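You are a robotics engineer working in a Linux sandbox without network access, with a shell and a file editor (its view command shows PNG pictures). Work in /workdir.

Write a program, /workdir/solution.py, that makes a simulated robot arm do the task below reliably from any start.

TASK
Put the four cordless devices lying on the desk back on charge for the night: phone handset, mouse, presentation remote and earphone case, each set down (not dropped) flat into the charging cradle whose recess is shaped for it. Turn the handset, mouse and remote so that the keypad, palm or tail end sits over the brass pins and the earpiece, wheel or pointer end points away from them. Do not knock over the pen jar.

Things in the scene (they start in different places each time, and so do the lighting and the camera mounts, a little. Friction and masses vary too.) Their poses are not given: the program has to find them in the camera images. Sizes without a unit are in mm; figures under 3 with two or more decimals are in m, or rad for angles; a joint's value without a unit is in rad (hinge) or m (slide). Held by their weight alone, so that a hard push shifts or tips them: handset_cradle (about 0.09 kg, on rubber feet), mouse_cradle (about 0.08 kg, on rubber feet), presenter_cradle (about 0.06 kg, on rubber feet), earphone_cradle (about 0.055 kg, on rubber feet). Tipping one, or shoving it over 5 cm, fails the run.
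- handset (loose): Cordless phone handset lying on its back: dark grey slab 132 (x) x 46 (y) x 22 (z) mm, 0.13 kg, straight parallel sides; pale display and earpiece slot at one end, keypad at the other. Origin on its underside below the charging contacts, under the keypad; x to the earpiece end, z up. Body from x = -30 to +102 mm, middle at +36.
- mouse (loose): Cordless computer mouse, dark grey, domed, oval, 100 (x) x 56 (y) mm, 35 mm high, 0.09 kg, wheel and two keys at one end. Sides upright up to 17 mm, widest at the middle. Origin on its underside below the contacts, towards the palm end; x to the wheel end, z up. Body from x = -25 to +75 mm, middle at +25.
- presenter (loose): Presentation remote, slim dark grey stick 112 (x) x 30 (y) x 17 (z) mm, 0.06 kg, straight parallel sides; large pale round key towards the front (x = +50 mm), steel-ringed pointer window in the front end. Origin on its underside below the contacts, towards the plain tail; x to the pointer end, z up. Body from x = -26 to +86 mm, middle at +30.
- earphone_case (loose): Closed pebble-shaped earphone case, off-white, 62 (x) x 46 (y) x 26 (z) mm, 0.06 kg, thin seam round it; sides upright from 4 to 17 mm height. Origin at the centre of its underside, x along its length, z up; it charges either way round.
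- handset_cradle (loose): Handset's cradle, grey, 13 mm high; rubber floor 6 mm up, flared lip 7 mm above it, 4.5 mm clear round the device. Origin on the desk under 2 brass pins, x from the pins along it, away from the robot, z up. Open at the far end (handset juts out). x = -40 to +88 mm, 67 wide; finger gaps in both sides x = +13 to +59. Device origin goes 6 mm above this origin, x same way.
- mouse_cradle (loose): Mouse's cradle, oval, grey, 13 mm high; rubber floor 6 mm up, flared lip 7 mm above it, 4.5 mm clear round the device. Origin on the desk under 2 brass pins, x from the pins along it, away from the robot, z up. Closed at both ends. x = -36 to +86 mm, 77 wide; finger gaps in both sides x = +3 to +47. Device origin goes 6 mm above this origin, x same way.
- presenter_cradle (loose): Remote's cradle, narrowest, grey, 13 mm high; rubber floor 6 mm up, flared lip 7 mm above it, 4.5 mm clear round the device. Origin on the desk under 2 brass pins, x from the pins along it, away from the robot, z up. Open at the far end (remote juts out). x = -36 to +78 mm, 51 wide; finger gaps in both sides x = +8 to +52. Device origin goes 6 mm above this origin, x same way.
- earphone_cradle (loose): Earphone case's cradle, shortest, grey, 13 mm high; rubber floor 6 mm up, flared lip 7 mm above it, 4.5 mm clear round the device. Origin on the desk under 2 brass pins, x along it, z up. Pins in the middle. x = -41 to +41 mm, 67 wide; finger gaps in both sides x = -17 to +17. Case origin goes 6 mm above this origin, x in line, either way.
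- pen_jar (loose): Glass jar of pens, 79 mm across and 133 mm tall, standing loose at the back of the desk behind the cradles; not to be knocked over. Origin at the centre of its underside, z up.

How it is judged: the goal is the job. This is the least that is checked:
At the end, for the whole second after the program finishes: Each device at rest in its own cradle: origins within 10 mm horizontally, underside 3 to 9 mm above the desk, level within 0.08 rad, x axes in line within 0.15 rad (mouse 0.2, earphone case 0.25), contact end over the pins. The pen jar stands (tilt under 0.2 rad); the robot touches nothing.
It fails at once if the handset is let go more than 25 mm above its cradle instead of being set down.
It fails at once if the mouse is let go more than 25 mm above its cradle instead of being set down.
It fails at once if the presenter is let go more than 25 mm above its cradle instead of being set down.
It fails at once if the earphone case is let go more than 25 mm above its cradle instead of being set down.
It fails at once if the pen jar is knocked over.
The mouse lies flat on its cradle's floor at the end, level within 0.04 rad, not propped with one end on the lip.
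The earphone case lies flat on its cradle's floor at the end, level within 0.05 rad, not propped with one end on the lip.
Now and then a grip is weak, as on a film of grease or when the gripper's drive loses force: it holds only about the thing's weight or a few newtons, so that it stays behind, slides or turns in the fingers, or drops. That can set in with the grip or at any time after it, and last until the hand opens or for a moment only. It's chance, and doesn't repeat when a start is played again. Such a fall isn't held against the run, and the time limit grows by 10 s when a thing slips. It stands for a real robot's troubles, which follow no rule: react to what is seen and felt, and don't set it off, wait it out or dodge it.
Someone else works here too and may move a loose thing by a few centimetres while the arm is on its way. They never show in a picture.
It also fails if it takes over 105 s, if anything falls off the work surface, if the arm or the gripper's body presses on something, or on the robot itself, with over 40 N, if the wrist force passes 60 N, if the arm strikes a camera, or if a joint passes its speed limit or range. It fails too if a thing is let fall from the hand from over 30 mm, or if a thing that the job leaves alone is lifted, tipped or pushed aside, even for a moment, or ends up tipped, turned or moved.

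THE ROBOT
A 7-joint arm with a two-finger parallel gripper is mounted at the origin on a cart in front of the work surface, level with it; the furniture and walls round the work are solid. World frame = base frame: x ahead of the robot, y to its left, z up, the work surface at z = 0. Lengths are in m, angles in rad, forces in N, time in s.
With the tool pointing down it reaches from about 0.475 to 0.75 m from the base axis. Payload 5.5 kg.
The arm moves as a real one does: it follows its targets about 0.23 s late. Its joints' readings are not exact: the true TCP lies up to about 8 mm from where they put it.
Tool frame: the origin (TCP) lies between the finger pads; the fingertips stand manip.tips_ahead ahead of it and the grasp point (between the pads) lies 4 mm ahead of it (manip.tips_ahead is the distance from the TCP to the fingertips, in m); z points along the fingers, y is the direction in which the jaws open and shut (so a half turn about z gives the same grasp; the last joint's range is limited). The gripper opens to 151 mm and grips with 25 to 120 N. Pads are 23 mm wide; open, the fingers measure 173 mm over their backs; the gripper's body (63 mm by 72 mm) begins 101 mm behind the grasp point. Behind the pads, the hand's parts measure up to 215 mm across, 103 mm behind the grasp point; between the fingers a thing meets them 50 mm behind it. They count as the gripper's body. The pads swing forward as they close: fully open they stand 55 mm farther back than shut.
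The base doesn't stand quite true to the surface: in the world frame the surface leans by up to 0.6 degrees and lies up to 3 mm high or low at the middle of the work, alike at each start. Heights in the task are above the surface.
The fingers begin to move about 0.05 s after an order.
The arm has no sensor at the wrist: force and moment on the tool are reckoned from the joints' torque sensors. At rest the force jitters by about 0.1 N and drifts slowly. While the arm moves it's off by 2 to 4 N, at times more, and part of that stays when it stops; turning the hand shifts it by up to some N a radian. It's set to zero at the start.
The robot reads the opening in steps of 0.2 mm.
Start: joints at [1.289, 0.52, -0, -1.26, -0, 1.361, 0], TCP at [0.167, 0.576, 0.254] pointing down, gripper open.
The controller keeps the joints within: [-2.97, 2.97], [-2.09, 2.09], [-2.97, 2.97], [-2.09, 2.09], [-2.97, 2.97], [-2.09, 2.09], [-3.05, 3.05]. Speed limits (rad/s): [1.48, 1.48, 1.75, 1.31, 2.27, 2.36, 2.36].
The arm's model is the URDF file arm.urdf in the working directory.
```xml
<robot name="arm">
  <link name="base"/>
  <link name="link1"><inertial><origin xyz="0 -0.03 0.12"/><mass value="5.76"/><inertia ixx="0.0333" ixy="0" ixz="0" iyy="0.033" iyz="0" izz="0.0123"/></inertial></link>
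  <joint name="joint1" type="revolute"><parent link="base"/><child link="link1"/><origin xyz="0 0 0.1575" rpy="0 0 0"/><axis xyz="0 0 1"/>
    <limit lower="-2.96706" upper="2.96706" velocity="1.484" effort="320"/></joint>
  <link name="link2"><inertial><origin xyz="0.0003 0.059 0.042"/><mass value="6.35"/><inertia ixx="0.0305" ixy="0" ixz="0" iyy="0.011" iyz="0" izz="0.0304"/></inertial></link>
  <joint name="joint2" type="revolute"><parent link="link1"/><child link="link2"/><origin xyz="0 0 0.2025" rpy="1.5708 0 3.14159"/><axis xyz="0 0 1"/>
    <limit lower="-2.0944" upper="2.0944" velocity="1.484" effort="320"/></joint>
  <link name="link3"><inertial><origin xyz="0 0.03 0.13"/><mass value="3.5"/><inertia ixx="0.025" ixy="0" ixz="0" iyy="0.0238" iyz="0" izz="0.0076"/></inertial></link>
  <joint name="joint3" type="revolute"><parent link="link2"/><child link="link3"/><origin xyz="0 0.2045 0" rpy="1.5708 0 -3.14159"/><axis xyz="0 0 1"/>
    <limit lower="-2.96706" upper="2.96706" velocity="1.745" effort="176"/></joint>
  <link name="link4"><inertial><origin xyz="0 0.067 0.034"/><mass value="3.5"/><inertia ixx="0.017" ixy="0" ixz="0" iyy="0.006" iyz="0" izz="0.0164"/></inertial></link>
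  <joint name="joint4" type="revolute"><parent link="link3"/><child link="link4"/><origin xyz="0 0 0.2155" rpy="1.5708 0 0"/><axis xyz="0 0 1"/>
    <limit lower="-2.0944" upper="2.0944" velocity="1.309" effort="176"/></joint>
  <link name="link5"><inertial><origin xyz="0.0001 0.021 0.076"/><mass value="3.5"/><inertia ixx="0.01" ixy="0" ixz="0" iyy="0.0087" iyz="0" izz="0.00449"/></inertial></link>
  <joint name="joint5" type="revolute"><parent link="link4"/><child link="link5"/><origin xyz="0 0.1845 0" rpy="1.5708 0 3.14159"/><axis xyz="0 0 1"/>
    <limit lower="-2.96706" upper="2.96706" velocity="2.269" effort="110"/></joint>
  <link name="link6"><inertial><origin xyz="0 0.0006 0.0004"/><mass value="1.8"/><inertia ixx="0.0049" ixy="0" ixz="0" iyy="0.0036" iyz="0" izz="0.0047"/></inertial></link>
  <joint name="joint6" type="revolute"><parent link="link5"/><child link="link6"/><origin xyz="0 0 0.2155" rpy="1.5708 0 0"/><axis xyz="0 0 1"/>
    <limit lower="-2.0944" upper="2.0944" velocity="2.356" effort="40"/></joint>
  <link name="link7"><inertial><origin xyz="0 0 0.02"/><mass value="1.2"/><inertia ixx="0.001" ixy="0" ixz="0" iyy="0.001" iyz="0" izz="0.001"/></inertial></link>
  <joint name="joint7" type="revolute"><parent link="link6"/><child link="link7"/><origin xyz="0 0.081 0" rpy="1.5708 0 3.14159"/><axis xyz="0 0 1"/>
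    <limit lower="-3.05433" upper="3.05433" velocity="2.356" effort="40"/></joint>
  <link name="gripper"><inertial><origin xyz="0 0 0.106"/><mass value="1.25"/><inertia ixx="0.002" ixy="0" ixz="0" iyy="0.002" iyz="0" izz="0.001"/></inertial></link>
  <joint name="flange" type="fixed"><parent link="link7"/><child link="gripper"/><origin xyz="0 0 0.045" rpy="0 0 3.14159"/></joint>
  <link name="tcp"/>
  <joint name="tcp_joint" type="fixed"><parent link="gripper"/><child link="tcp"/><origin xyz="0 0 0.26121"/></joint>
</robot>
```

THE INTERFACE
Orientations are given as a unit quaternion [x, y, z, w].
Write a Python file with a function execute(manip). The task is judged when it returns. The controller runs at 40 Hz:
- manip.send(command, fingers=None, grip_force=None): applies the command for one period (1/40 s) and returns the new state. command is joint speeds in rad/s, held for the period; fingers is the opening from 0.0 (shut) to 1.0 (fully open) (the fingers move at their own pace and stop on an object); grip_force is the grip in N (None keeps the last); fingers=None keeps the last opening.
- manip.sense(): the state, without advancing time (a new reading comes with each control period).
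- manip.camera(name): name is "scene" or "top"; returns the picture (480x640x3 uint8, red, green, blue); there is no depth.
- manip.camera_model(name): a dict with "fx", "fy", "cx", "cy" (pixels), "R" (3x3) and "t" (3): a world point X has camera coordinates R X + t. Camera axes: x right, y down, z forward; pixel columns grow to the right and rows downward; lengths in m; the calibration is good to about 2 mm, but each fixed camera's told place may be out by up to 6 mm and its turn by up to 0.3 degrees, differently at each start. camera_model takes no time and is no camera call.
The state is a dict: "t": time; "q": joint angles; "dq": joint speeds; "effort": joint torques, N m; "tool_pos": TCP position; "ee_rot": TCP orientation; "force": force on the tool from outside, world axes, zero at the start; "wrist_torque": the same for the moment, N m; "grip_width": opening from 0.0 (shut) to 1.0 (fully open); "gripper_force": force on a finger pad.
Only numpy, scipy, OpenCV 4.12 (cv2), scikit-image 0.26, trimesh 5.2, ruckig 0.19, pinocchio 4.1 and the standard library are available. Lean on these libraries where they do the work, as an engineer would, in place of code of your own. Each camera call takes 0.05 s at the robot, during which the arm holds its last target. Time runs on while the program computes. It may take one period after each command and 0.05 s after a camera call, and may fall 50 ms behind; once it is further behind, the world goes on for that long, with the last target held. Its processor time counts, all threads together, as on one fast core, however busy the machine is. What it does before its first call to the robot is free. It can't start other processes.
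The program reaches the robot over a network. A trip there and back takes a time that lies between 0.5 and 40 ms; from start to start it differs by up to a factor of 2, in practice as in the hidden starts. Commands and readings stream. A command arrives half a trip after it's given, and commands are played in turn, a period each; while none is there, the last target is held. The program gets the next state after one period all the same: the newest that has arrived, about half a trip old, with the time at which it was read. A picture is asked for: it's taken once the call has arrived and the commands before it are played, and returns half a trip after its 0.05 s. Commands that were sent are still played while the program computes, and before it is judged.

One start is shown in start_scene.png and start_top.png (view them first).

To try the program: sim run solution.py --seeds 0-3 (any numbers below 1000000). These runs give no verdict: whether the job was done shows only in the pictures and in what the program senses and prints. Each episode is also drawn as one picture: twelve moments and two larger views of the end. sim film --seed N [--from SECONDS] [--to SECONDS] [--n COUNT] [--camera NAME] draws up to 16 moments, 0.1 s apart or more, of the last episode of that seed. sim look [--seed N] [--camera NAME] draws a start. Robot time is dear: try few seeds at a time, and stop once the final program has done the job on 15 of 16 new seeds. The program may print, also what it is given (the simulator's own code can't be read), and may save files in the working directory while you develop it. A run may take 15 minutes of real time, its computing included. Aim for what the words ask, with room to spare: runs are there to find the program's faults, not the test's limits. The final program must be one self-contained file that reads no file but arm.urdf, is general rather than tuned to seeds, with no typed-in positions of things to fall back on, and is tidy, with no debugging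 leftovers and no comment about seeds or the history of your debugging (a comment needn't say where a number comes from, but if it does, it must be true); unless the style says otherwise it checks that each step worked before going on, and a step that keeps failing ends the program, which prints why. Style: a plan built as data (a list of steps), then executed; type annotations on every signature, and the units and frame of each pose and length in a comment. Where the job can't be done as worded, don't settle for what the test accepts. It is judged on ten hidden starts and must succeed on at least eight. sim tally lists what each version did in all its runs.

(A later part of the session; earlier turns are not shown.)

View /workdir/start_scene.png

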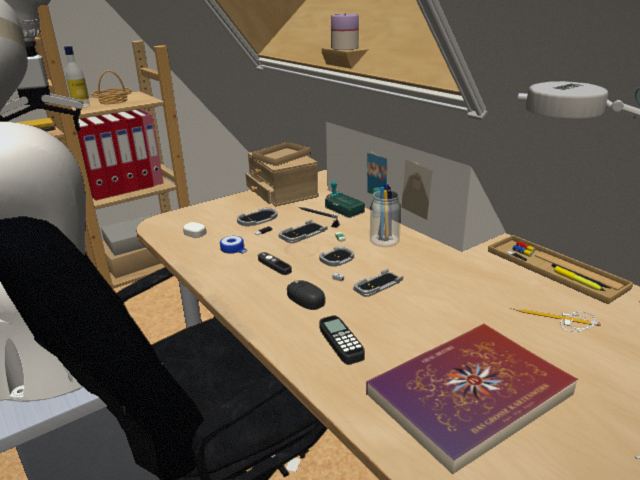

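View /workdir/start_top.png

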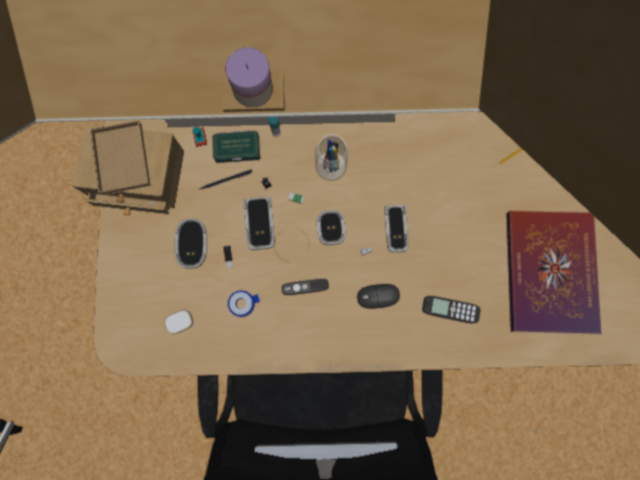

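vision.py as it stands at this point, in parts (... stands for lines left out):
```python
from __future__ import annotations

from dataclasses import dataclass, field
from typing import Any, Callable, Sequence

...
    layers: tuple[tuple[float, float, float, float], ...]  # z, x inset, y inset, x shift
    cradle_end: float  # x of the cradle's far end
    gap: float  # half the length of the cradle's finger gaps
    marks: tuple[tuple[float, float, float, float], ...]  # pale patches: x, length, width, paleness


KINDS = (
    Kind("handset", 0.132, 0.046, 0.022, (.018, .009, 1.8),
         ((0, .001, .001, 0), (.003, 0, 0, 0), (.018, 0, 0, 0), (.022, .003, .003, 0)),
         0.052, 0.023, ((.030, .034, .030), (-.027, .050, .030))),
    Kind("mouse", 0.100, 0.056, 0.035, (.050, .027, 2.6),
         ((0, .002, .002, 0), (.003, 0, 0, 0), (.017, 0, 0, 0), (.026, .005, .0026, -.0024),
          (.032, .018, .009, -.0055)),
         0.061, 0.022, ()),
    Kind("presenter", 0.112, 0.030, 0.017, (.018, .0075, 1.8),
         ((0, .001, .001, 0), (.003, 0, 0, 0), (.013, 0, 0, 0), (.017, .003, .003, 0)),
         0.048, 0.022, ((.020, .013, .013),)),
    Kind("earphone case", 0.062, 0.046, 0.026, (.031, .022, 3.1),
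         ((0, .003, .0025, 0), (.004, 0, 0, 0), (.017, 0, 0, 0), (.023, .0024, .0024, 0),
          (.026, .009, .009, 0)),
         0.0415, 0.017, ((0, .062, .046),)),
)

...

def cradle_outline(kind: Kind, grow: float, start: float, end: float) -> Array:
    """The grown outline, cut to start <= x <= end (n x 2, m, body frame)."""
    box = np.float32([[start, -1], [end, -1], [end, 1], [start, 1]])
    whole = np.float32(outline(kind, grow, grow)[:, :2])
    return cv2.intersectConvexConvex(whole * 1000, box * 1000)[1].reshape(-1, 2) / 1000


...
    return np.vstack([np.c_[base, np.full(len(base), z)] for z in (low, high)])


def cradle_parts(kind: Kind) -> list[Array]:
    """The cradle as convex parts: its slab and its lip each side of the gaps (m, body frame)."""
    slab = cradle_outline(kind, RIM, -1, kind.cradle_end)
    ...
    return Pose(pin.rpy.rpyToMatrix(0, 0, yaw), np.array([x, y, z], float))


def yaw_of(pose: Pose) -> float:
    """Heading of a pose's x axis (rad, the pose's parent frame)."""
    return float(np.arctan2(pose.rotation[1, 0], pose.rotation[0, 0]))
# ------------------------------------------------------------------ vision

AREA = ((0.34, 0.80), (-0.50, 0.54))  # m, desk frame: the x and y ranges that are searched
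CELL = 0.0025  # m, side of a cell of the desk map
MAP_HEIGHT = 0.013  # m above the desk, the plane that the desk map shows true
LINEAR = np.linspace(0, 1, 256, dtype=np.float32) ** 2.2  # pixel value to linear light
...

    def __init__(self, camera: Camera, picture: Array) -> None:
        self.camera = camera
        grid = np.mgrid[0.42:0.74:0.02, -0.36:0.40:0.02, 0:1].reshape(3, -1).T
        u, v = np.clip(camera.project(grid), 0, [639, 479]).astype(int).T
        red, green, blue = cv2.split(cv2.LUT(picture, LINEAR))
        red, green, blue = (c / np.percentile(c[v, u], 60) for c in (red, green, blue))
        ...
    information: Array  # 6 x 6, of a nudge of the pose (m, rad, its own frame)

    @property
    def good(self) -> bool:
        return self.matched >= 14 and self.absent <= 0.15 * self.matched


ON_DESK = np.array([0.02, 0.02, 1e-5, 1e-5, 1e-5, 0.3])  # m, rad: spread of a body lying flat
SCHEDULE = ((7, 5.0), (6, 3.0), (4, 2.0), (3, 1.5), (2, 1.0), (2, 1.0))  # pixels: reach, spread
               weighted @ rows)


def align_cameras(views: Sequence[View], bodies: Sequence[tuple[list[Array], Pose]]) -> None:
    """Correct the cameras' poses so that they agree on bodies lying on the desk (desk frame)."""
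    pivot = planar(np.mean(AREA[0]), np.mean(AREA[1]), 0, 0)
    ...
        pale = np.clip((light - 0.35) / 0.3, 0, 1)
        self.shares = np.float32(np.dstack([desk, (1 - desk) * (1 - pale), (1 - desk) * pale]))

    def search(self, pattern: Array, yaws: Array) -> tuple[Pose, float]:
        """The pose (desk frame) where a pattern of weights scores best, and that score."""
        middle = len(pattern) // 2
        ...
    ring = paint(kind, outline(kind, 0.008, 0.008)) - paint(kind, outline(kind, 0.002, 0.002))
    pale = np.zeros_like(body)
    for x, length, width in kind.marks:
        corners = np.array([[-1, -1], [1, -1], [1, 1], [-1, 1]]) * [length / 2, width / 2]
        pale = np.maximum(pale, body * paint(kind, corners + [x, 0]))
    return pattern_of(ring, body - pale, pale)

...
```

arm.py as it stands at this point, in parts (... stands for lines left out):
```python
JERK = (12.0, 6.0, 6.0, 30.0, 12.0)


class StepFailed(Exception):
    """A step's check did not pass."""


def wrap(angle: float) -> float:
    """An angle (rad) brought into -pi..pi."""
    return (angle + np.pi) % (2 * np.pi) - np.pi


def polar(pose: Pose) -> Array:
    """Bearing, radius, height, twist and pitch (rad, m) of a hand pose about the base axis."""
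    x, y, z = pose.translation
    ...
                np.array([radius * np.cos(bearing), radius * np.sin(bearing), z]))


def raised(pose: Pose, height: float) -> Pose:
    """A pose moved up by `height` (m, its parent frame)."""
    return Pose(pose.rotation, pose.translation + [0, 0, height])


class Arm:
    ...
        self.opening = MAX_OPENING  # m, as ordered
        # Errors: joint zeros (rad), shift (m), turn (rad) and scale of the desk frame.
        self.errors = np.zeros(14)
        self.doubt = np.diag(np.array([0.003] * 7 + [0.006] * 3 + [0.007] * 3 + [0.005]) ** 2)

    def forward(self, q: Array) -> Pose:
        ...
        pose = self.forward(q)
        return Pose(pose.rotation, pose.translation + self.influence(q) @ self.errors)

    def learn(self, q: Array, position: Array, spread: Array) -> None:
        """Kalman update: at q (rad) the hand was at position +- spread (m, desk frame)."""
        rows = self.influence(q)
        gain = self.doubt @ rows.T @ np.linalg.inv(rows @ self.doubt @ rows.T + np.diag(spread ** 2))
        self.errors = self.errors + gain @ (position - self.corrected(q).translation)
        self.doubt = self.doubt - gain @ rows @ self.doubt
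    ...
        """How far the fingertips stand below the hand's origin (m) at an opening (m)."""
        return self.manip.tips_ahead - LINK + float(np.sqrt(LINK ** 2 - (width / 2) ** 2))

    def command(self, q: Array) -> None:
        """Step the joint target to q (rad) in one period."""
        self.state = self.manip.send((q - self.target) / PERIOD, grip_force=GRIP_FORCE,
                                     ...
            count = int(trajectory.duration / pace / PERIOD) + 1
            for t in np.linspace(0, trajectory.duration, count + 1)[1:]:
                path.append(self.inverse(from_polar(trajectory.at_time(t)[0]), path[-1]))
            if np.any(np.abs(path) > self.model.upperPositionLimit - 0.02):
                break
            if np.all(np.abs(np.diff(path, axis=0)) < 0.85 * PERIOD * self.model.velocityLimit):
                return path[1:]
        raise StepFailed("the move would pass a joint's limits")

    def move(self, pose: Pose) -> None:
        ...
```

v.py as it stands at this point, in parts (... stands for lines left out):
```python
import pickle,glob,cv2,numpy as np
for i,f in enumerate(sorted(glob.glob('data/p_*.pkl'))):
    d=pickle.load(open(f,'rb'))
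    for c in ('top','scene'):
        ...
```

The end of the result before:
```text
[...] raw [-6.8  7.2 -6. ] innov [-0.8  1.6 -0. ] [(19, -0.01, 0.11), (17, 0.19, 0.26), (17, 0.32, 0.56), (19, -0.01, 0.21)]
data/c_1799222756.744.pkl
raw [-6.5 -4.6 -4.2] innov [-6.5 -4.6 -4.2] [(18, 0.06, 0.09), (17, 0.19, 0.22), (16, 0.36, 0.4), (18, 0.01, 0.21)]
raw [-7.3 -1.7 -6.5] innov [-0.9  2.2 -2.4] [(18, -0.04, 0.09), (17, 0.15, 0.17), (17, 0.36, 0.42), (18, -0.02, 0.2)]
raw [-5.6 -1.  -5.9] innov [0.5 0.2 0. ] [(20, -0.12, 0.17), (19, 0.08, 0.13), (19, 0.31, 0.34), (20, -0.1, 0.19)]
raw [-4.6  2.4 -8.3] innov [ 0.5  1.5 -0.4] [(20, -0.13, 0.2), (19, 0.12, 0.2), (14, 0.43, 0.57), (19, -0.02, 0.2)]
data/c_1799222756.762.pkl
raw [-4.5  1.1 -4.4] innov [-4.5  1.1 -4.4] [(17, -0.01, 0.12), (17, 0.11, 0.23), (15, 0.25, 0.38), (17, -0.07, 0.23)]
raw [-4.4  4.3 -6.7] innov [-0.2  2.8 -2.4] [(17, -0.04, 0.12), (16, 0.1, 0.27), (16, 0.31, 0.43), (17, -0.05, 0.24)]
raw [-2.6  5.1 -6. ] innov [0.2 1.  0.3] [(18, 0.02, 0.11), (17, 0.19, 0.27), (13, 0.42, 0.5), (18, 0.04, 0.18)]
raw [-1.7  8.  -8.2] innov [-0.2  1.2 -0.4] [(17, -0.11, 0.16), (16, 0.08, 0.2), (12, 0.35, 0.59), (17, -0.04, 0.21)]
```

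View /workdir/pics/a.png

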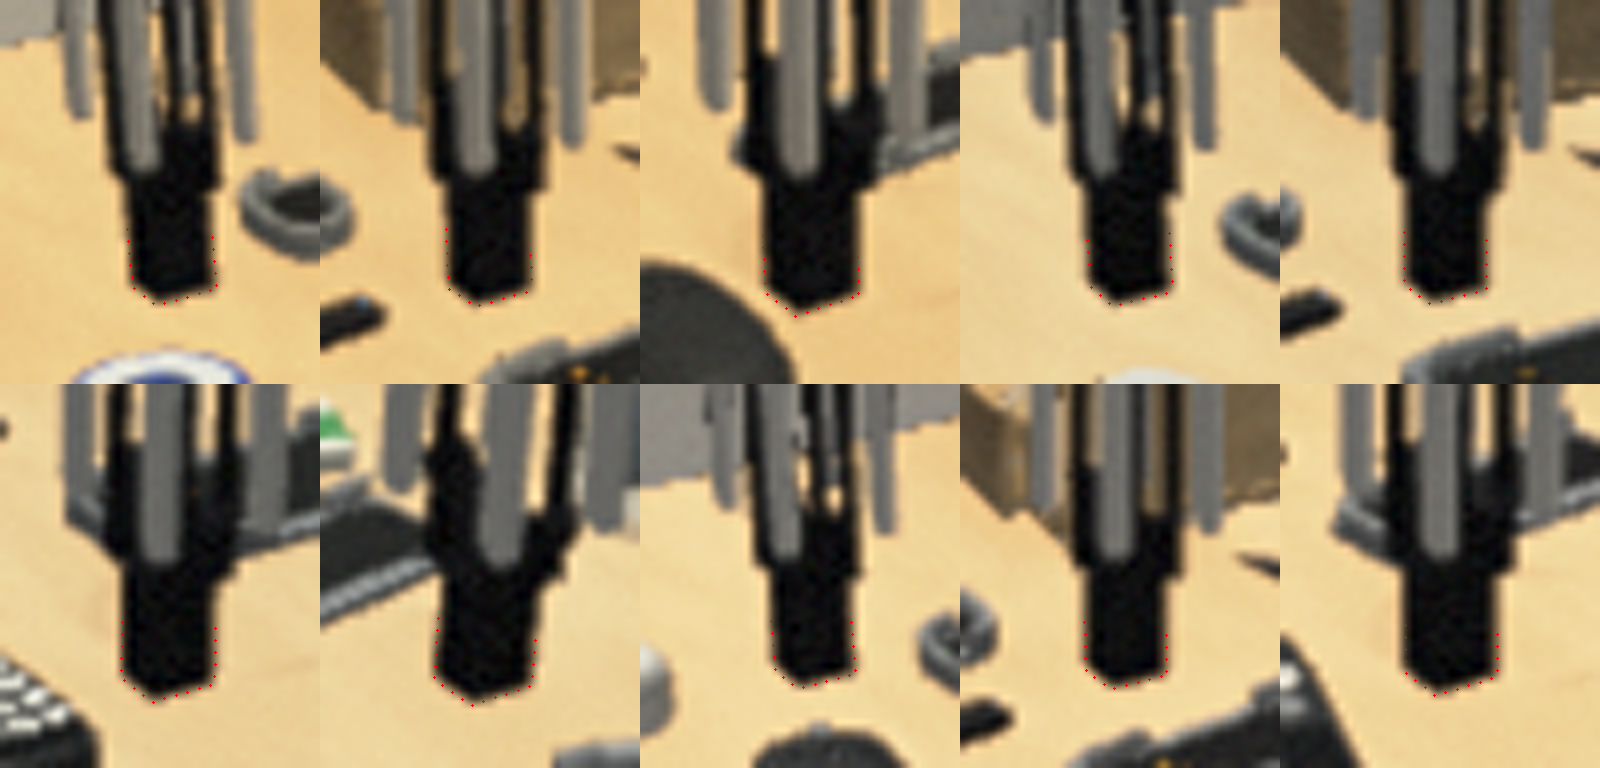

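```bash
cd /workdir; export OMP_NUM_THREADS=1; python3 - <<'E'
v=open('vision.py').read()
def rep(s,a,b):
    assert s.count(a)==1,(a,s.count(a)); return s.replace(a,b)
v=rep(v,"from __future__ import annotations\n",'''"""Put four cordless devices back into their charging cradles.

Everything is located by fitting its silhouette against the desk in the two cameras. Touching the
desk while a camera watches the fingertips ties the arm to what the cameras see.

Frames (lengths in m, angles in rad):
  base  the arm's own frame, as its joint readings put it.
  desk  the base frame as the aligned cameras see it, with the desk top at z = 0.
  body  origin under the middle of a device, x to its front end, z up. A cradle's body frame lies
        on the desk, under that of the device seated in it.
  hand  origin at the TCP, y along the jaws' travel, z from the fingertips to the wrist.
"""
from __future__ import annotations
''')
v=rep(v,"from dataclasses import dataclass, field","from collections import Counter\nfrom dataclasses import dataclass")
v=rep(v,"    marks: tuple[tuple[float, float, float, float], ...]  # pale patches: x, length, width, paleness\n",
"    marks: tuple[tuple[float, float, float], ...]  # pale patches on top: x, length, width\n    busy_x: float  # x of the keys or wheel that tell its ends apart; 0 if they are alike\n")
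v=rep(v,"(-.027, .050, .030))),","(-.027, .050, .030)), -0.031),")
v=rep(v,"0.061, 0.022, ()),","0.061, 0.022, (), 0.031),")
v=rep(v,"((.020, .013, .013),)),","((.020, .013, .013),), 0.026),")
v=rep(v,"((0, .062, .046),)),","((0, .062, .046),), 0.0),")
v=rep(v,"def cradle_parts",'''def box(length: float, y_from: float, y_to: float) -> Array:
    """Corners of a rectangle centred on x = 0 (4 x 2, m, any frame)."""
    return np.array([[-length / 2, y_from], [length / 2, y_from],
                     [length / 2, y_to], [-length / 2, y_to]])


def cradle_parts''')
v=rep(v,"    box = np.float32([[start","    window = np.float32([[start"); v=rep(v,"box * 1000","window * 1000")
v=rep(v,'''        corners = np.array([[-1, -1], [1, -1], [1, 1], [-1, 1]]) * [length / 2, width / 2]
        pale = np.maximum(pale, body * paint(kind, corners + [x, 0]))''','''        pale = np.maximum(pale, body * paint(kind, box(length, -width / 2, width / 2) + [x, 0]))''')
v=rep(v,"CELL = 0.0025","CELL = 0.003")
v=rep(v,'''    @property
    def good(self) -> bool:
        return self.matched >= 14 and self.absent <= 0.15 * self.matched
''','''    @property
    def contradicted(self) -> bool:
        return self.absent > 2 + 0.1 * self.matched

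    @property
    def good(self) -> bool:
        return self.matched >= 10 and not self.contradicted
''')
v=rep(v,"def align_cameras",'''def scan(views: Sequence[View], parts: Sequence[Array], guess: Pose,
         shifts: Array, turns: Array) -> Pose:
    """The pose (desk frame) whose silhouette stands out best, among all pairs of a shift and a
    turn of the guess (n x 3 each, m and rotation vectors in rad, its own frame)."""
    scores = np.zeros((len(turns), len(shifts)))
    for view in views:
        moves = (view.camera.project(place(guess, shifts))
                 - view.camera.project(guess.translation[None]))
        for score, turn in zip(scores, turns):
            pose = guess * nudge(np.r_[0, 0, 0, turn])
            points, normals = silhouette(view.camera, [place(pose, p) for p in parts], ())
            rim = view.camera.project(points[::2]) + moves[:, None]
            inside, outside = (
                cv2.remap(view.wood, np.float32(rim + side * normals[::2]), None, cv2.INTER_LINEAR)
                for side in (-1.5, 1.5))
            score += np.mean(np.clip(outside - inside, 0, 1) - np.clip(inside, 0, 1), axis=1)
    i, j = np.unravel_index(scores.argmax(), scores.shape)
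    return guess * nudge(np.r_[shifts[j], turns[i]])


def grid(x: Sequence[float], y: Sequence[float], z: Sequence[float]) -> Array:
    """All combinations of three lists of coordinates (n x 3)."""
    return np.stack(np.meshgrid(x, y, z), axis=-1).reshape(-1, 3).astype(float)


def follow(views: Sequence[View], parts: Sequence[Array], last: Pose,
           screens: Sequence[Array]) -> Fit:
    """Find a lying body at or within a few centimetres of its last pose (m, desk frame)."""
    fit = fit_body(views, parts, last, np.array([0.003, 0.003, 1e-5, 1e-5, 1e-5, 0.03]), screens)
    if fit.good and np.linalg.norm(fit.pose.translation - last.translation) < 0.003:
        return fit
    span = np.linspace(-0.064, 0.064, 33)
    guess = scan(views, parts, last, grid(span, span, [0]), grid([0], [0], np.linspace(-.6, .6, 11)))
    return fit_body(views, parts, guess, ON_DESK, screens)


def facing(view: View, kind: Kind, pose: Pose) -> Pose:
    """The device's pose (desk frame), or that pose end for end, whichever its top face shows."""
    turned = pose * planar(0, 0, 0, np.pi)
    if kind.busy_x == 0:
        return min(pose, turned, key=lambda p: abs(wrap(yaw_of(p) - 0.5)))
    detail = np.abs(view.light - cv2.GaussianBlur(view.light, (0, 0), 1.5))
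    patch = grid(kind.busy_x + np.linspace(-0.01, 0.01, 11), np.linspace(-0.007, 0.007, 7),
                 [min(kind.height, 0.028)])
    return max(pose, turned, key=lambda p: view.sample(detail, place(p, patch)).mean())


def align_cameras''')
v=rep(v,"        grid = np.mgrid[0.42:0.74:0.02, -0.36:0.40:0.02, 0:1].reshape(3, -1).T\n        u, v = np.clip(camera.project(grid)","        desk = np.mgrid[0.42:0.74:0.02, -0.36:0.40:0.02, 0:1].reshape(3, -1).T  # m, desk frame\n        u, v = np.clip(camera.project(desk)")
v=rep(v,"def yaw_of",'''def wrap(angle: float) -> float:
    """An angle (rad) brought into -pi..pi."""
    return (angle + np.pi) % (2 * np.pi) - np.pi


def raised(pose: Pose, height: float) -> Pose:
    """A pose moved up by `height` (m, its parent frame)."""
    return Pose(pose.rotation, pose.translation + [0, 0, height])


def yaw_of''')
v=rep(v,"    def search(self",'''    def is_desk(self, points: Array) -> Array:
        """Whether bare desk shows at each point (n x 3, m, desk frame)."""
        index = (points[:, [1, 0]] - self.cells[0, 0, [1, 0]]).T / CELL
        return map_coordinates(self.shares[..., 0], index, order=1, mode="nearest") > 0.6

    def search(self''')
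a=open('arm.py').read()
a=rep(a,'''def wrap(angle: float) -> float:
    """An angle (rad) brought into -pi..pi."""
    return (angle + np.pi) % (2 * np.pi) - np.pi


''','')
a=rep(a,'''def raised(pose: Pose, height: float) -> Pose:
    """A pose moved up by `height` (m, its parent frame)."""
    return Pose(pose.rotation, pose.translation + [0, 0, height])
''','''def headroom(hand: Pose) -> float:
    """Room (m) between the wrist and the roof or the lamp, for a hand pose (m, base frame)."""
    wrist = hand.act(np.array([0, 0, WRIST_HEIGHT]))
    x, y, z = wrist - [SILL[0], 0, SILL[1]]
    below = -x * np.sin(ROOF_SLOPE) - z * np.cos(ROOF_SLOPE)
    up_slope = -x * np.cos(ROOF_SLOPE) + z * np.sin(ROOF_SLOPE)
    within = min(up_slope, y - SKYLIGHT[0], SKYLIGHT[1] - y)
    roof = np.hypot(max(below, 0), max(within, 0))
    return min(roof, np.linalg.norm(wrist - LAMP[:3]) - LAMP[3]) - WRIST_RADIUS
''')
a=rep(a,"\n\nclass StepFailed",'''
# The room's fixed parts that the wrist must keep out of (base frame).
WRIST_HEIGHT = 0.387  # m, the wrist's centre along the hand's z
WRIST_RADIUS = 0.10  # m, with a margin
ROOF_SLOPE = 0.908  # rad, rising towards the robot
SILL = (0.763, 0.42)  # m, x and z of the skylight's lower edge
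SKYLIGHT = (-0.27, 0.485)  # m, y of the skylight's sides
LAMP = (0.62, -0.545, 0.47, 0.06)  # m, centre and radius of the lamp's head


class StepFailed''')
a=rep(a,"[0.003] * 7","[0.005] * 7")
a=rep(a,'''spread: Array) -> None:
        """Kalman update: at q (rad) the hand was at position +- spread (m, desk frame)."""''','''covariance: Array) -> None:
        """Kalman update: at q (rad) the hand was seen at a position (m, desk frame)."""''')
a=rep(a,"np.diag(spread ** 2))","covariance)")
a=rep(a,'''            if np.any(np.abs(path) > self.model.upperPositionLimit - 0.02):
                break
''','''            if np.any(np.abs(path) > self.model.upperPositionLimit - 0.02):
                break
            if min(headroom(self.forward(q)) for q in path) < min(0, headroom(from_polar(start))) - 0.008:
                raise StepFailed("the wrist would strike the roof or the lamp")
''')
a=rep(a,"    def command(self",'''    def fingers(self, hand: Pose, width: float, length: float) -> list[Array]:
        """The last `length` (m) of both fingers (m, the hand pose's parent frame)."""
        tip = -self.tip_depth(width)
        return [place(hand, prism(box(PAD[0], side * width / 2, side * (width / 2 + PAD[1])),
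                                  tip, tip + length)) for side in (-1, 1)]

    def linkage(self, hand: Pose, width: float) -> Array:
        """A box round the hand above its fingertips (m, the hand pose's parent frame)."""
        half = width / 2 + 0.022
        return place(hand, prism(box(0.06, -half, half), 0.045 - self.tip_depth(width), 0.2))

    def screens(self) -> list[Array]:
        """The hand as convex parts that may hide things (m, desk frame)."""
        return [*self.fingers(self.hand, self.width, 0.05), self.linkage(self.hand, self.width)]

    def command(self''')
open('part1.py','w').write(v+a)
E
cat > part2.py <<'E'


# ------------------------------------------------------------------ the job

TRAVEL_HEIGHT = 0.052  # m above the desk, the lowest point of the hand or its load in transit
LEAN = 0.25  # rad, the wrist leans towards a device's tail, which keeps it clear of the roof
JAW_MARGIN = 0.009  # m between each open pad and the device
TIP_CLEARANCE = 0.003  # m, fingertips above a held device's underside
SEAT_TOLERANCE = 0.0065  # m, a seated device's middle from that of its recess
PARKED = (0.95, 0.56, 0.12, 0.0, 0.0)  # polar hand pose, desk frame, out of both cameras' way
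IN_HAND = np.array([0.005, 0.0007, 0.004, 0.005, 0.08, 0.02])  # m, rad: a held device's spread
LAST_LOOK = 99.0  # s, no further look is begun after this


def lowest(parts: Sequence[Array]) -> float:
    """Height (m, desk frame) of the lowest point of some parts."""
    return float(min(p[:, 2].min() for p in parts))


class Item:
    """A device, its cradle and what is known of them."""

    def __init__(self, kind: Kind) -> None:
        self.kind = kind
        self.device_parts, self.cradle_parts = device_parts(kind), cradle_parts(kind)
        self.device_pattern, self.cradle_pattern = device_pattern(kind), cradle_pattern(kind)
        self.device = Pose.Identity()  # m, desk frame, where it last lay
        self.cradle = Pose.Identity()  # m, desk frame
        self.mapped = Pose.Identity()  # m, desk frame, the device when the desk map was made
        self.home = Pose.Identity()  # m, desk frame, a free place to put the device down
        self.grip: Pose | None = None  # m, hand frame, the device while it is held
        self.seated = False

    @property
    def seat(self) -> Pose:
        """The device's pose when on charge (m, desk frame)."""
        return raised(self.cradle, FLOOR)

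    def device_at(self, pose: Pose) -> list[Array]:
        """The device's parts at a pose (m, desk frame)."""
        return [place(pose, p) for p in self.device_parts]

    def cradle_screens(self) -> list[Array]:
        """The cradle's parts where it stands (m, desk frame)."""
        return [place(self.cradle, p) for p in self.cradle_parts]


class Job:
    """The actions that a plan is made of. Each checks its result and raises StepFailed if bad."""

    def __init__(self, manip: Any) -> None:
        self.items = [Item(kind) for kind in KINDS]
        self.manip = manip
        self.arm = Arm(manip)
        self.cameras = {}
        for name in ("top", "scene"):
            m = manip.camera_model(name)
            matrix = np.array([[m["fx"], 0, m["cx"]], [0, m["fy"], m["cy"]], [0, 0, 1]])
            self.cameras[name] = Camera(matrix, Pose(np.array(m["R"]), np.array(m["t"])))
        self.map: DeskMap
        self.first_scene: View

    # -- looking

    def look(self, *names: str) -> list[View]:
        """Let the arm come to rest and take a picture with each named camera."""
        self.arm.settle()
        return [View(self.cameras[name], self.manip.camera(name)) for name in names]

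    def search_device(self, top: View, item: Item) -> Pose:
        """Find a device anywhere on the desk map (m, desk frame; either way round)."""
        pose, score = self.map.search(item.device_pattern, np.arange(30) * np.pi / 15)
        if score < 0.55:
            raise StepFailed(f"the {item.kind.name} is nowhere to be seen")
        return fit_body([top], item.device_parts, pose, ON_DESK).pose

    def search_cradle(self, top: View, item: Item) -> Pose:
        """Find an empty cradle anywhere on the desk map (m, desk frame)."""
        pose, score = self.map.search(item.cradle_pattern, np.linspace(-0.75, 0.75, 11))
        if score < 0.6:
            raise StepFailed(f"the cradle of the {item.kind.name} is nowhere to be seen")
        return fit_body([top], item.cradle_parts, pose, ON_DESK).pose

    def follow_cradle(self, views: Sequence[View], item: Item, device: Pose) -> None:
        """Update the cradle's pose; the device at its pose (desk frame) may hide part of it."""
        fit = follow(views, item.cradle_parts, item.cradle,
                     self.arm.screens() + item.device_at(device))
        if not fit.good:
            raise StepFailed(f"lost sight of the cradle of the {item.kind.name}")
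        item.cradle = fit.pose

    def lies_in_cradle(self, views: Sequence[View], item: Item) -> bool:
        """Whether the device shows flat in the middle of its recess."""
        self.follow_cradle(views, item, item.seat)
        fit = fit_body(views, item.device_parts, item.seat,
                       np.array([0.005, 0.005, 1e-5, 1e-5, 1e-5, 0.08]),
                       self.arm.screens() + item.cradle_screens())
        off = item.seat.actInv(fit.pose)
        return (fit.good and np.abs(off.translation).max() < SEAT_TOLERANCE
                and abs(yaw_of(off)) < 0.14)

    def check_hold(self, item: Item) -> None:
        """The jaws must stand as far apart as the device is wide."""
        if abs(self.arm.width - item.kind.width) > 0.006:
            item.grip = None
            raise StepFailed(f"the {item.kind.name} is not in the hand")

    def measure_grip(self, view: View, item: Item) -> None:
        """See where the device sits between the fingers."""
        self.check_hold(item)
        hand = self.arm.hand
        screens = self.arm.screens() + [p for i in self.items for p in i.cradle_screens()]
        fit = fit_body([view], item.device_parts, hand * item.grip, IN_HAND, screens)
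        if fit.contradicted:
            span = np.linspace(-0.024, 0.024, 13)
            guess = scan([view], item.device_parts, hand * item.grip, grid(span, [0], span - 0.012),
                         grid([0], np.linspace(-1.2, 1.2, 21), [0]))
            fit = fit_body([view], item.device_parts, guess, IN_HAND, screens)
        if fit.contradicted:
            raise StepFailed(f"cannot tell how the {item.kind.name} sits in the hand")
        if fit.good:
            item.grip = hand.actInv(fit.pose)

    def learn_contact(self, contact: Array, screens: Sequence[Array]) -> bool:
        """Learn from fingertips that met the desk at joint angles `contact` (rad); true if the
        camera saw them there. Screens are in m, desk frame."""
        arm = self.arm
        view, = self.look("scene")
        touching = arm.corrected(contact)
        error = -lowest(arm.fingers(touching, arm.width, 0.01))
        origin = planar(*raised(arm.hand, error).translation, 0)
        upright = Pose(arm.hand.rotation, np.zeros(3))
        covers = [place(origin, p) + upright.rotation[:, 2] * 0.034
                  for p in arm.fingers(upright, arm.width, 0.03)]
        doubt = max(0.003, 2 * arm.height_doubt())
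        fit = fit_body([view], arm.fingers(upright, arm.width, 0.034), origin,
                       np.array([doubt, doubt, 1e-5, 1e-5, 1e-5, 1e-5]), [*covers, *screens])
        covariance = np.diag([1.0, 1.0, 0.0003 ** 2])
        shift = np.array([0, 0, error])
        if fit.good:
            covariance[:2, :2] = np.linalg.inv(fit.information[:2, :2] + np.eye(2)) + 0.0005 ** 2 * np.eye(2)
            shift += fit.pose.translation - origin.translation
        arm.learn(contact, touching.translation + shift, covariance)
        return fit.good

    # -- moving

    def at_height(self, hand: Pose, height: float) -> Pose:
        """A hand pose (desk frame) moved so that its lowest point, or its load's, is at a height."""
        parts = self.arm.fingers(hand, self.arm.width, 0.01)
        for item in self.items:
            if item.grip is not None:
                parts += item.device_at(hand * item.grip)
        return raised(hand, height - lowest(parts))

    def rise(self) -> None:
        """Go straight up to the travel height, if below it."""
        goal = self.at_height(self.arm.goal, TRAVEL_HEIGHT)
        if goal.translation[2] > self.arm.goal.translation[2] + 0.003:
            self.arm.move(goal)

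    def travel(self, hand: Pose) -> None:
        """Go to the travel height above a hand pose (m, desk frame)."""
        self.rise()
        self.arm.move(self.at_height(hand, TRAVEL_HEIGHT))

    def park(self) -> None:
        self.rise()
        self.arm.move(from_polar(PARKED))

    def let_go(self, item: Item) -> None:
        item.device, item.grip = self.arm.hand * item.grip, None
        self.arm.set_fingers(item.kind.width + 2 * JAW_MARGIN)
        if self.arm.width < item.kind.width + JAW_MARGIN:
            raise StepFailed("the fingers do not open")
        self.rise()

    # -- choosing

    def free_spot(self, near: Array) -> Pose:
        """A hand pose (m, desk frame) over bare desk in plain view, close to a point (m)."""
        cells = self.map.cells.reshape(-1, 3)
        room, backdrop = (cv2.distanceTransform(np.uint8(bare > 0.6), cv2.DIST_L2, 3)
                          for bare in (self.map.shares[..., 0], self.first_scene.wood))
        usable = ((room.ravel() * CELL > 0.032) & (self.first_scene.sample(backdrop, cells) > 9)
                  & (np.hypot(cells[:, 0], cells[:, 1]) > 0.54) & (cells[:, 0] < near[0] + 0.02))
        if not usable.any():
            raise StepFailed("there is no bare desk to touch")
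        x, y, _ = cells[usable][np.linalg.norm(cells[usable] - near, axis=1).argmin()]
        return planar(x, y, 0, 0) * nudge(np.array([0, 0, 0, 0, -LEAN, 0]))

    def grasp(self, item: Item) -> tuple[Pose, bool]:
        """A hand pose (m, desk frame) round the device, and whether its fingers land on bare desk."""
        kind, arm = item.kind, self.arm
        level = planar(*item.device.translation, yaw_of(item.device))
        across = kind.width / 2 + np.linspace(0.005, JAW_MARGIN + PAD[1] + 0.003, 6)
        options = []
        for along in (0.0, 0.008, -0.008, 0.016, -0.016):
            if abs(along) > kind.length / 6:
                continue
            landing = place(level, grid(along + np.linspace(-0.016, 0.016, 9),
                                        np.r_[across, -across], [0]))
            own = np.abs(place(item.mapped.inverse(), landing)[:, :2]) < [
                kind.length / 2 + 0.008, kind.width / 2 + 0.008]
            bare = bool(np.all(self.map.is_desk(landing) | own.all(axis=1)))
            for lean in (LEAN, 0.18, 0.1, 0.0, -0.15, -0.3):
                hand = (level * nudge(np.array([along + 0.008 * lean, 0, 0, 0, -lean, 0]))
                        * planar(0, 0, arm.tip_depth(kind.width), 0))
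                if headroom(raised(hand, TRAVEL_HEIGHT)) > 0 and headroom(hand) > 0:
                    options.append((hand, bare))
                    break
        if not options:
            raise StepFailed(f"the {kind.name} lies where the arm cannot go")
        return max(options, key=lambda option: option[1])

    def can_seat(self, item: Item) -> bool:
        """Whether the present grip lets the device down into its cradle."""
        hand = item.seat * item.grip.inverse()
        tips = place(item.cradle.inverse(), np.vstack(self.arm.fingers(hand, self.arm.width, 0.005)))
        low = tips[tips[:, 2] < LIP + 0.001]
        return bool(np.all(np.abs(low[:, 0]) < item.kind.gap) and np.all(low[:, 2] > FLOOR - 0.001)
                    and abs(polar(hand)[4] + LEAN) < 0.35
                    and headroom(raised(hand, TRAVEL_HEIGHT)) > 0)

    # -- actions

    def survey(self) -> None:
        """Find every device and cradle, and make the cameras agree."""
        views = top, self.first_scene = self.look("top", "scene")
        self.map = DeskMap(top)
        for item in self.items:
            item.device, item.cradle = self.search_device(top, item), self.search_cradle(top, item)
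        align_cameras(views, [body for i in self.items for body in
                              ((i.device_parts, i.device), (i.cradle_parts, i.cradle))])
        self.map = DeskMap(top)
        for item in self.items:
            device = fit_body(views, item.device_parts, item.device, ON_DESK)
            cradle = fit_body(views, item.cradle_parts, item.cradle, ON_DESK)
            if not (device.good and cradle.good):
                raise StepFailed(f"the cameras disagree on the {item.kind.name} or its cradle")
            item.device = item.mapped = item.home = facing(top, item.kind, device.pose)
            item.cradle = cradle.pose

    def calibrate(self, side: int) -> None:
        """Touch the desk by the leftmost (side 1) or rightmost (-1) cradle, watching the fingers."""
        arm = self.arm
        outermost = max((i.cradle.translation for i in self.items), key=lambda p: side * p[1])
        spot = self.free_spot(outermost - [0, side * 0.02, 0])
        arm.opening = 0.0
        self.rise()
        arm.move(raised(spot, TRAVEL_HEIGHT + 0.035))
        view, = self.look("scene")
        span = np.linspace(-0.018, 0.018, 7)
        if view.sample(view.wood, grid(span, span, [0]) + spot.translation).min() < 0.5:
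            self.map.shares[np.linalg.norm(self.map.cells - spot.translation, axis=2) < 0.03] = 0
            raise StepFailed("something lies where the desk was to be touched")
        margin = min(0.014, 0.002 + 2 * arm.height_doubt())
        arm.move(self.at_height(spot, margin))
        contact = arm.touch(2 * margin + 0.004)
        if contact is None:
            raise StepFailed("the fingers did not find the desk")
        if not self.learn_contact(contact, ()):
            raise StepFailed("the camera did not find the fingertips")

    def pick(self, item: Item) -> None:
        """Grasp the device and lift it to the travel height."""
        if item.seated or item.grip is not None:
            return
        arm, kind = self.arm, item.kind
        arm.opening = kind.width + 2 * JAW_MARGIN
        flat = item.device.translation[2] < 0.001
        self.travel(self.grasp(item)[0])
        for _ in range(3):
            last = item.device
            fit = follow(self.look("scene"), item.device_parts, last,
                         arm.screens() + [p for i in self.items for p in i.cradle_screens()])
            if fit.contradicted or (flat and not fit.good):
                raise StepFailed(f"lost sight of the {kind.name}")
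            if flat:
                item.device = fit.pose
            hand, bare = self.grasp(item)
            if np.linalg.norm(item.device.translation - last.translation) < 0.003:
                break
            self.travel(hand)
        if flat and bare:
            item.home = item.device
            self.reach_to_desk(item, hand)
        else:
            self.reach_among_things(item, hand, flat)
        arm.set_fingers(kind.width - 0.015)
        self.check_hold(item)
        grip = arm.hand.actInv(item.device)
        # The jaws centre the device between them and square it up.
        item.grip = Pose(pin.rpy.rpyToMatrix(0, pin.rpy.matrixToRpy(grip.rotation)[1], 0),
                         grip.translation * [1, 0, 1])
        self.rise()
        self.measure_grip(self.look("scene")[0], item)

    def gripping_at(self, item: Item, hand: Pose, height: float) -> Pose:
        """A hand pose (desk frame) moved so that its tips, shut on the device, are at a height (m)."""
        return raised(hand, height - lowest(self.arm.fingers(hand, item.kind.width, 0.01)))

    def reach_to_desk(self, item: Item, hand: Pose) -> None:
        """Lower the open fingers to the desk beside the device, then back up to grasp it."""
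        arm = self.arm
        margin = min(0.01, 0.0015 + 2 * arm.height_doubt())
        arm.move(self.at_height(hand, margin))
        contact = arm.touch(2 * margin + 0.002)
        if contact is None:
            raise StepFailed("the fingers did not find the desk")
        self.learn_contact(contact, item.device_at(item.device))
        arm.move(self.gripping_at(item, hand, TIP_CLEARANCE))
        arm.settle(0.002)

    def reach_among_things(self, item: Item, hand: Pose, flat: bool) -> None:
        """Creep down round a device that lies against or on something, stopping at any contact."""
        arm, underside = self.arm, item.device.translation[2]
        goal = self.gripping_at(item, hand, TIP_CLEARANCE if flat
                                else max(LIP + 0.0015, underside + TIP_CLEARANCE))
        start = self.at_height(hand, max(0.03, underside + 0.02))
        arm.move(start)
        if arm.touch(start.translation[2] - goal.translation[2]) is not None:
            arm.move(raised(arm.goal, 0.001 + arm.tip_depth(item.kind.width) - arm.tip_depth(arm.width)))
            arm.settle()

    def place(self, item: Item) -> None:
        """Set the held device down in its cradle and see that it lies there."""
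        if item.seated:
            return
        arm, name = self.arm, item.kind.name
        if not self.can_seat(item):
            raise StepFailed(f"the {name} is held askew")
        self.travel(item.seat * item.grip.inverse())
        for _ in range(2):
            self.aim(item)
            arm.move(self.at_height(item.seat * item.grip.inverse(), LIP + 0.004))
            self.aim(item)
            arm.move(self.at_height(item.seat * item.grip.inverse(), LIP + 0.002))
            contact = arm.touch(LIP - FLOOR + 0.012)
            self.check_hold(item)
            if contact is not None and (arm.corrected(contact) * item.grip).translation[2] < FLOOR + 0.003:
                break
            self.rise()
        else:
            raise StepFailed(f"the {name} does not go down into its cradle")
        self.let_go(item)
        item.seated = self.lies_in_cradle(self.look("scene"), item)
        if not item.seated:
            raise StepFailed(f"the {name} does not lie right in its cradle")

    def aim(self, item: Item) -> None:
        """Above the cradle, measure it and the held device in the same picture."""
        views = self.look("scene")
        self.measure_grip(views[0], item)
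        self.follow_cradle(views, item, self.arm.hand * item.grip)
        if not self.can_seat(item):
            raise StepFailed(f"the {item.kind.name} is held askew")

    def set_aside(self, item: Item) -> None:
        """Put a held device back on the desk, to be picked up afresh."""
        arm = self.arm
        if item.grip is not None and abs(arm.width - item.kind.width) > 0.006:
            item.grip = None
        if item.grip is None:
            arm.set_fingers(max(arm.width, item.kind.width) + JAW_MARGIN)
            return
        values = polar(item.home * item.grip.inverse())
        values[4] = np.clip(values[4], -0.7, 0.5)
        hand = from_polar(values)
        self.travel(hand)
        arm.move(self.at_height(hand, 0.018))
        if arm.touch(0.04) is None:
            raise StepFailed(f"the {item.kind.name} did not reach the desk")
        self.let_go(item)

    def relocate(self, item: Item) -> None:
        """Step back and find the device and its cradle, wherever they have got to."""
        self.park()
        views = top, _ = self.look("top", "scene")
        self.map = DeskMap(top)
        for other in self.items:
            other.mapped = other.device
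        try:
            item.seated = self.lies_in_cradle(views, item)
        except StepFailed:
            item.cradle, item.seated = self.search_cradle(top, item), False
        if item.seated:
            return
        guess = self.search_device(top, item)
        screens = [p for i in self.items for p in i.cradle_screens()]
        flat = fit_body(views, item.device_parts, guess, ON_DESK, screens)
        free = fit_body(views, item.device_parts, raised(guess, 0.005),
                        np.array([0.01, 0.01, 0.008, 0.15, 0.15, 0.2]), screens)
        fit = free if free.pose.translation[2] > 0.003 and free.matched > flat.matched else flat
        if not fit.good:
            raise StepFailed(f"cannot tell how the {item.kind.name} lies")
        item.device = item.mapped = facing(top, item.kind, fit.pose)

    def confirm(self, item: Item) -> None:
        """With the arm out of the way, see with both cameras that the device is on charge."""
        if self.arm.state["t"] > LAST_LOOK:
            return
        self.park()
        item.seated = self.lies_in_cradle(self.look("top", "scene"), item)
        if not item.seated:
            raise StepFailed(f"the {item.kind.name} is no longer in its cradle")


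# ------------------------------------------------------------------ the plan

MAX_FAILURES = 4  # of the steps for one device, or of one other step


@dataclass(frozen=True)
class Step:
    action: Callable[..., None]
    arguments: tuple[Any, ...] = ()


def make_plan(job: Job) -> list[Step]:
    plan = [Step(job.survey), Step(job.calibrate, (1,)), Step(job.calibrate, (-1,))]
    for item in job.items:
        plan += [Step(job.pick, (item,)), Step(job.place, (item,))]
    return plan + [Step(job.confirm, (item,)) for item in job.items]


def recovery(job: Job, failed: Step) -> list[Step]:
    """The steps that make up for a failed one."""
    if not (failed.arguments and isinstance(failed.arguments[0], Item)):
        return [failed]
    return [Step(action, failed.arguments)
            for action in (job.set_aside, job.relocate, job.pick, job.place)]


def execute(manip: Any) -> None:
    job = Job(manip)
    plan = make_plan(job)
    failures: Counter[tuple[Any, ...]] = Counter()
    while plan:
        step = plan.pop(0)
        try:
            step.action(*step.arguments)
        except StepFailed as reason:
            print(f"{job.arm.state['t']:.1f} s: {step.action.__name__} failed: {reason}")
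            failures[step.arguments] += 1
            if failures[step.arguments] >= MAX_FAILURES:
                print(f"Giving up: {reason}.")
                return
            while plan and plan[0].arguments == step.arguments:
                plan.pop(0)
            plan = recovery(job, step) + plan
    print(f"{job.arm.state['t']:.1f} s: all four devices are on charge.")
E
cat part1.py part2.py > solution.py
cat > rec.py <<'E'


import pickle as _pk, time as _tm
_L=[];_pics=[]
_fb=fit_body
def _f3(p): return np.round(p.translation*1e3,1),np.round(pin.rpy.matrixToRpy(p.rotation),3)
_J=[None]
def _log(*a): _L.append('%6.2f '%(_J[0].arm.state['t'] if _J[0] else 0)+' '.join(str(x) for x in a))
def fit_body(views,parts,guess,spread,screens=()):
    import sys
    f=_fb(views,parts,guess,spread,screens)
    fr=sys._getframe(1);n=fr.f_code.co_name+'<'+fr.f_back.f_code.co_name
    if 'survey' not in n:
        _log('   fit',n,'pic',len(_pics)-1,'m',f.matched,'a',f.absent,'d',*_f3(guess.actInv(f.pose)))
    _fits.append((len(_pics)-1,n,[place(f.pose,p) for p in parts]))
    return f
_fits=[]
def _wrapm(cls,name,post=None):
    o=getattr(cls,name)
    def w(self,*a):
        if cls is Job:_J[0]=self
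        if post is None:_log(name,*[x.kind.name if isinstance(x,Item) else '' for x in a])
        r=o(self,*a)
        if post:post(self,a,r)
        return r
    w.__name__=name;setattr(cls,name,w)
for _n in 'survey calibrate pick place set_aside relocate confirm let_go reach_among_things'.split():_wrapm(Job,_n)
def _pt(s,a,r):
    if r is None:return _log('   touch none')
    h=s.corrected(r);_log('   touch tips',round(lowest(s.fingers(h,s.width,.01))*1e3,1),'w',round(s.width*1e3,1),'doubt',round(s.height_doubt()*1e3,1),*[_f3(i.cradle.actInv(h*i.grip)) for i in _J[0].items if i.grip is not None])
_wrapm(Arm,'touch',_pt)
_wrapm(Job,'measure_grip',lambda s,a,r:_log('   grip',*_f3(a[1].grip),'w',round(s.arm.width*1e3,1),'F',round(s.arm.state['gripper_force'],1)))
class _M:
    def __init__(s,m):s.m=m;s.tips_ahead=m.tips_ahead;s.sense=m.sense;s.camera_model=m.camera_model;s.S=[]
    def send(s,*a,**k):
        r=s.m.send(*a,**k);s.S.append(r);return r
    def camera(s,n):
        i=s.m.camera(n);_pics.append((n,s.S[-1],i));return i
_ex=execute
def execute(manip):
    m=_M(manip);np.set_printoptions(suppress=True)
    try:_ex(m)
    finally:
        j=_J[0];tag='%.3f_%.3f'%tuple(j.items[0].home.translation[:2]);tag='%d'%(_tm.time()*1000%1e8)
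        print('log',tag);open(f'data/r{tag}.txt','w').write('\n'.join(_L)+'\n')
        _pk.dump(dict(pics=_pics,fits=_fits,S=m.S,cams={k:(c.matrix,c.pose.homogeneous) for k,c in j.cameras.items()}),open(f'data/r{tag}.pkl','wb'))
E
cat > dev.sh <<'E'
cat solution.py rec.py > dev.py; sim run dev.py --seeds $1
E
cat > t10.py <<'E'
import pickle,glob,time
from solution import *
class Mn:
    tips_ahead=.022
    def __init__(s,d):s.d=d;s.q=np.array([1.289,.52,0,-1.26,0,1.361,0])
    def sense(s):return {'q':s.q,'t':0,'grip_width':1}
    def send(s,c,**k):s.q=s.q+c/40;return s.sense()
    def camera(s,n):return s.d[n][0]
    def camera_model(s,n):return s.d[n+'_m']
for f in sorted(glob.glob('data/p_*.pkl')):
    j=Job(Mn(pickle.load(open(f,'rb'))));t=time.process_time();j.survey();print(round(time.process_time()-t,2))
    for s in(1,-1):
        o=max((i.cradle.translation for i in j.items), key=lambda p: s * p[1]);sp=j.free_spot(o-[0,s*.02,0]);print(' spot',o.round(3),sp.translation.round(3));j.arm.move(raised(sp,.087))
    for i in j.items:
        h,b=j.grasp(i);j.travel(h);h=j.gripping_at(i,h,.003);i.grip=h.actInv(i.device);j.arm.state['grip_width']=i.kind.width/.151
        print(' ',i.kind.name,round(yaw_of(i.device),2),b,polar(h).round(2),j.can_seat(i),round(headroom(raised(h,.05)),3),round(headroom(raised(i.seat*i.grip.inverse(),.05)),3));j.travel(i.seat*i.grip.inverse());i.grip=None
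    j.park()
E
python3 t10.py
```

```text
1.31
 spot [0.63  0.298 0.   ] [0.64 0.37 0.  ]
 spot [ 0.643 -0.187  0.   ] [ 0.643 -0.113  0.   ]
  handset 1.18 True [ 0.38  0.52  0.02  0.8  -0.25] True 0.215 0.075
  mouse 1.75 True [ 0.07  0.5   0.02  1.69 -0.25] True 0.144 0.07
  presenter 1.17 True [-0.6   0.55  0.03  1.77 -0.25] True 0.087 0.134
  earphone case 1.31 True [-0.32  0.51  0.02  1.62 -0.25] True 0.121 0.119
1.32
 spot [0.598 0.313 0.   ] [0.52  0.301 0.   ]
 spot [ 0.646 -0.172 -0.   ] [ 0.652 -0.245  0.   ]
  handset 1.93 True [-0.59  0.52  0.02  2.52 -0.25] True 0.07 0.072
  mouse 1.51 True [ 0.04  0.51  0.02  1.46 -0.25] True 0.166 0.096
  presenter 1.6 True [ 0.71  0.57  0.03  0.89 -0.25] True 0.221 0.1
  earphone case 1.54 True [-0.33  0.5   0.02  1.87 -0.25] True 0.113 0.154
1.36
 spot [0.602 0.301 0.   ] [0.532 0.328 0.   ]
 spot [ 0.657 -0.176  0.   ] [ 0.664 -0.248  0.   ]
  handset 1.24 True [-0.25  0.51  0.02  1.49 -0.25] True 0.125 0.059
  mouse 1.21 True [ 0.4   0.51  0.02  0.81 -0.25] True 0.225 0.094
  presenter 1.29 True [ 0.07  0.51  0.03  1.22 -0.25] True 0.183 0.102
  earphone case 1.68 True [ 0.65  0.57  0.02  1.03 -0.25] True 0.203 0.16
1.32
 spot [0.591 0.3   0.   ] [0.514 0.292 0.   ]
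 spot [ 0.633 -0.195 -0.   ] [ 0.628 -0.122  0.   ]
  handset 1.63 True [ 0.05  0.51  0.02  1.58 -0.25] True 0.153 0.095
  mouse 1.3 True [-0.63  0.54  0.02  1.94 -0.25] True 0.087 0.072
  presenter 1.58 True [ 0.7   0.57  0.03  0.88 -0.25] True 0.222 0.094
  earphone case 1.93 True [ 0.35  0.49  0.02  1.58 -0.25] True 0.168 0.172
1.26
 spot [0.619 0.294 0.   ] [0.631 0.364 0.   ]
 spot [ 0.642 -0.204 -0.   ] [ 0.652 -0.134  0.   ]
  handset 1.4 True [ 0.7   0.58  0.02  0.7  -0.25] True 0.225 0.095
  mouse 1.21 True [-0.3   0.5   0.02  1.51 -0.25] True 0.138 0.073
  presenter 1.36 True [-0.59  0.54  0.03  1.95 -0.25] True 0.081 0.146
  earphone case 1.87 True [ 0.37  0.49  0.02  1.5  -0.25] True 0.175 0.125
1.32
 spot [ 0.63   0.298 -0.   ] [0.643 0.37  0.   ]
 spot [ 0.624 -0.189  0.   ] [ 0.625 -0.116  0.   ]
  handset 1.23 True [-0.27  0.5   0.02  1.5  -0.25] True 0.13 0.095
  mouse 1.31 True [ 0.41  0.51  0.02  0.9  -0.25] True 0.225 0.085
  presenter 1.55 True [ 0.06  0.51  0.03  1.49 -0.25] True 0.161 0.134
  earphone case 1.46 True [-0.64  0.56  0.02  2.1  -0.25] True 0.058 0.118
1.24
 spot [0.594 0.3   0.   ] [0.517 0.286 0.   ]
 spot [ 0.63  -0.191  0.   ] [ 0.646 -0.119  0.   ]
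  handset 1.47 True [ 0.7   0.57  0.02  0.77 -0.25] True 0.231 0.093
  mouse 1.44 True [-0.28  0.51  0.02  1.72 -0.25] True 0.111 0.081
  presenter 1.85 True [ 0.43  0.49  0.03  1.42 -0.25] True 0.194 0.103
  earphone case 1.81 True [-0.01  0.51  0.02  1.82 -0.25] True 0.136 0.158
1.34
 spot [0.629 0.29  0.   ] [0.646 0.364 0.   ]
 spot [ 0.649 -0.2   -0.   ] [ 0.649 -0.131  0.   ]
  handset 1.35 True [-0.58  0.54  0.02  1.93 -0.25] True 0.087 0.062
  mouse 1.84 True [ 0.05  0.5   0.02  1.79 -0.25] True 0.136 0.103
  presenter 1.39 True [ 0.4   0.5   0.03  0.99 -0.25] True 0.219 0.135
  earphone case 1.62 True [ 0.65  0.56  0.02  0.96 -0.25] True 0.212 0.121
```

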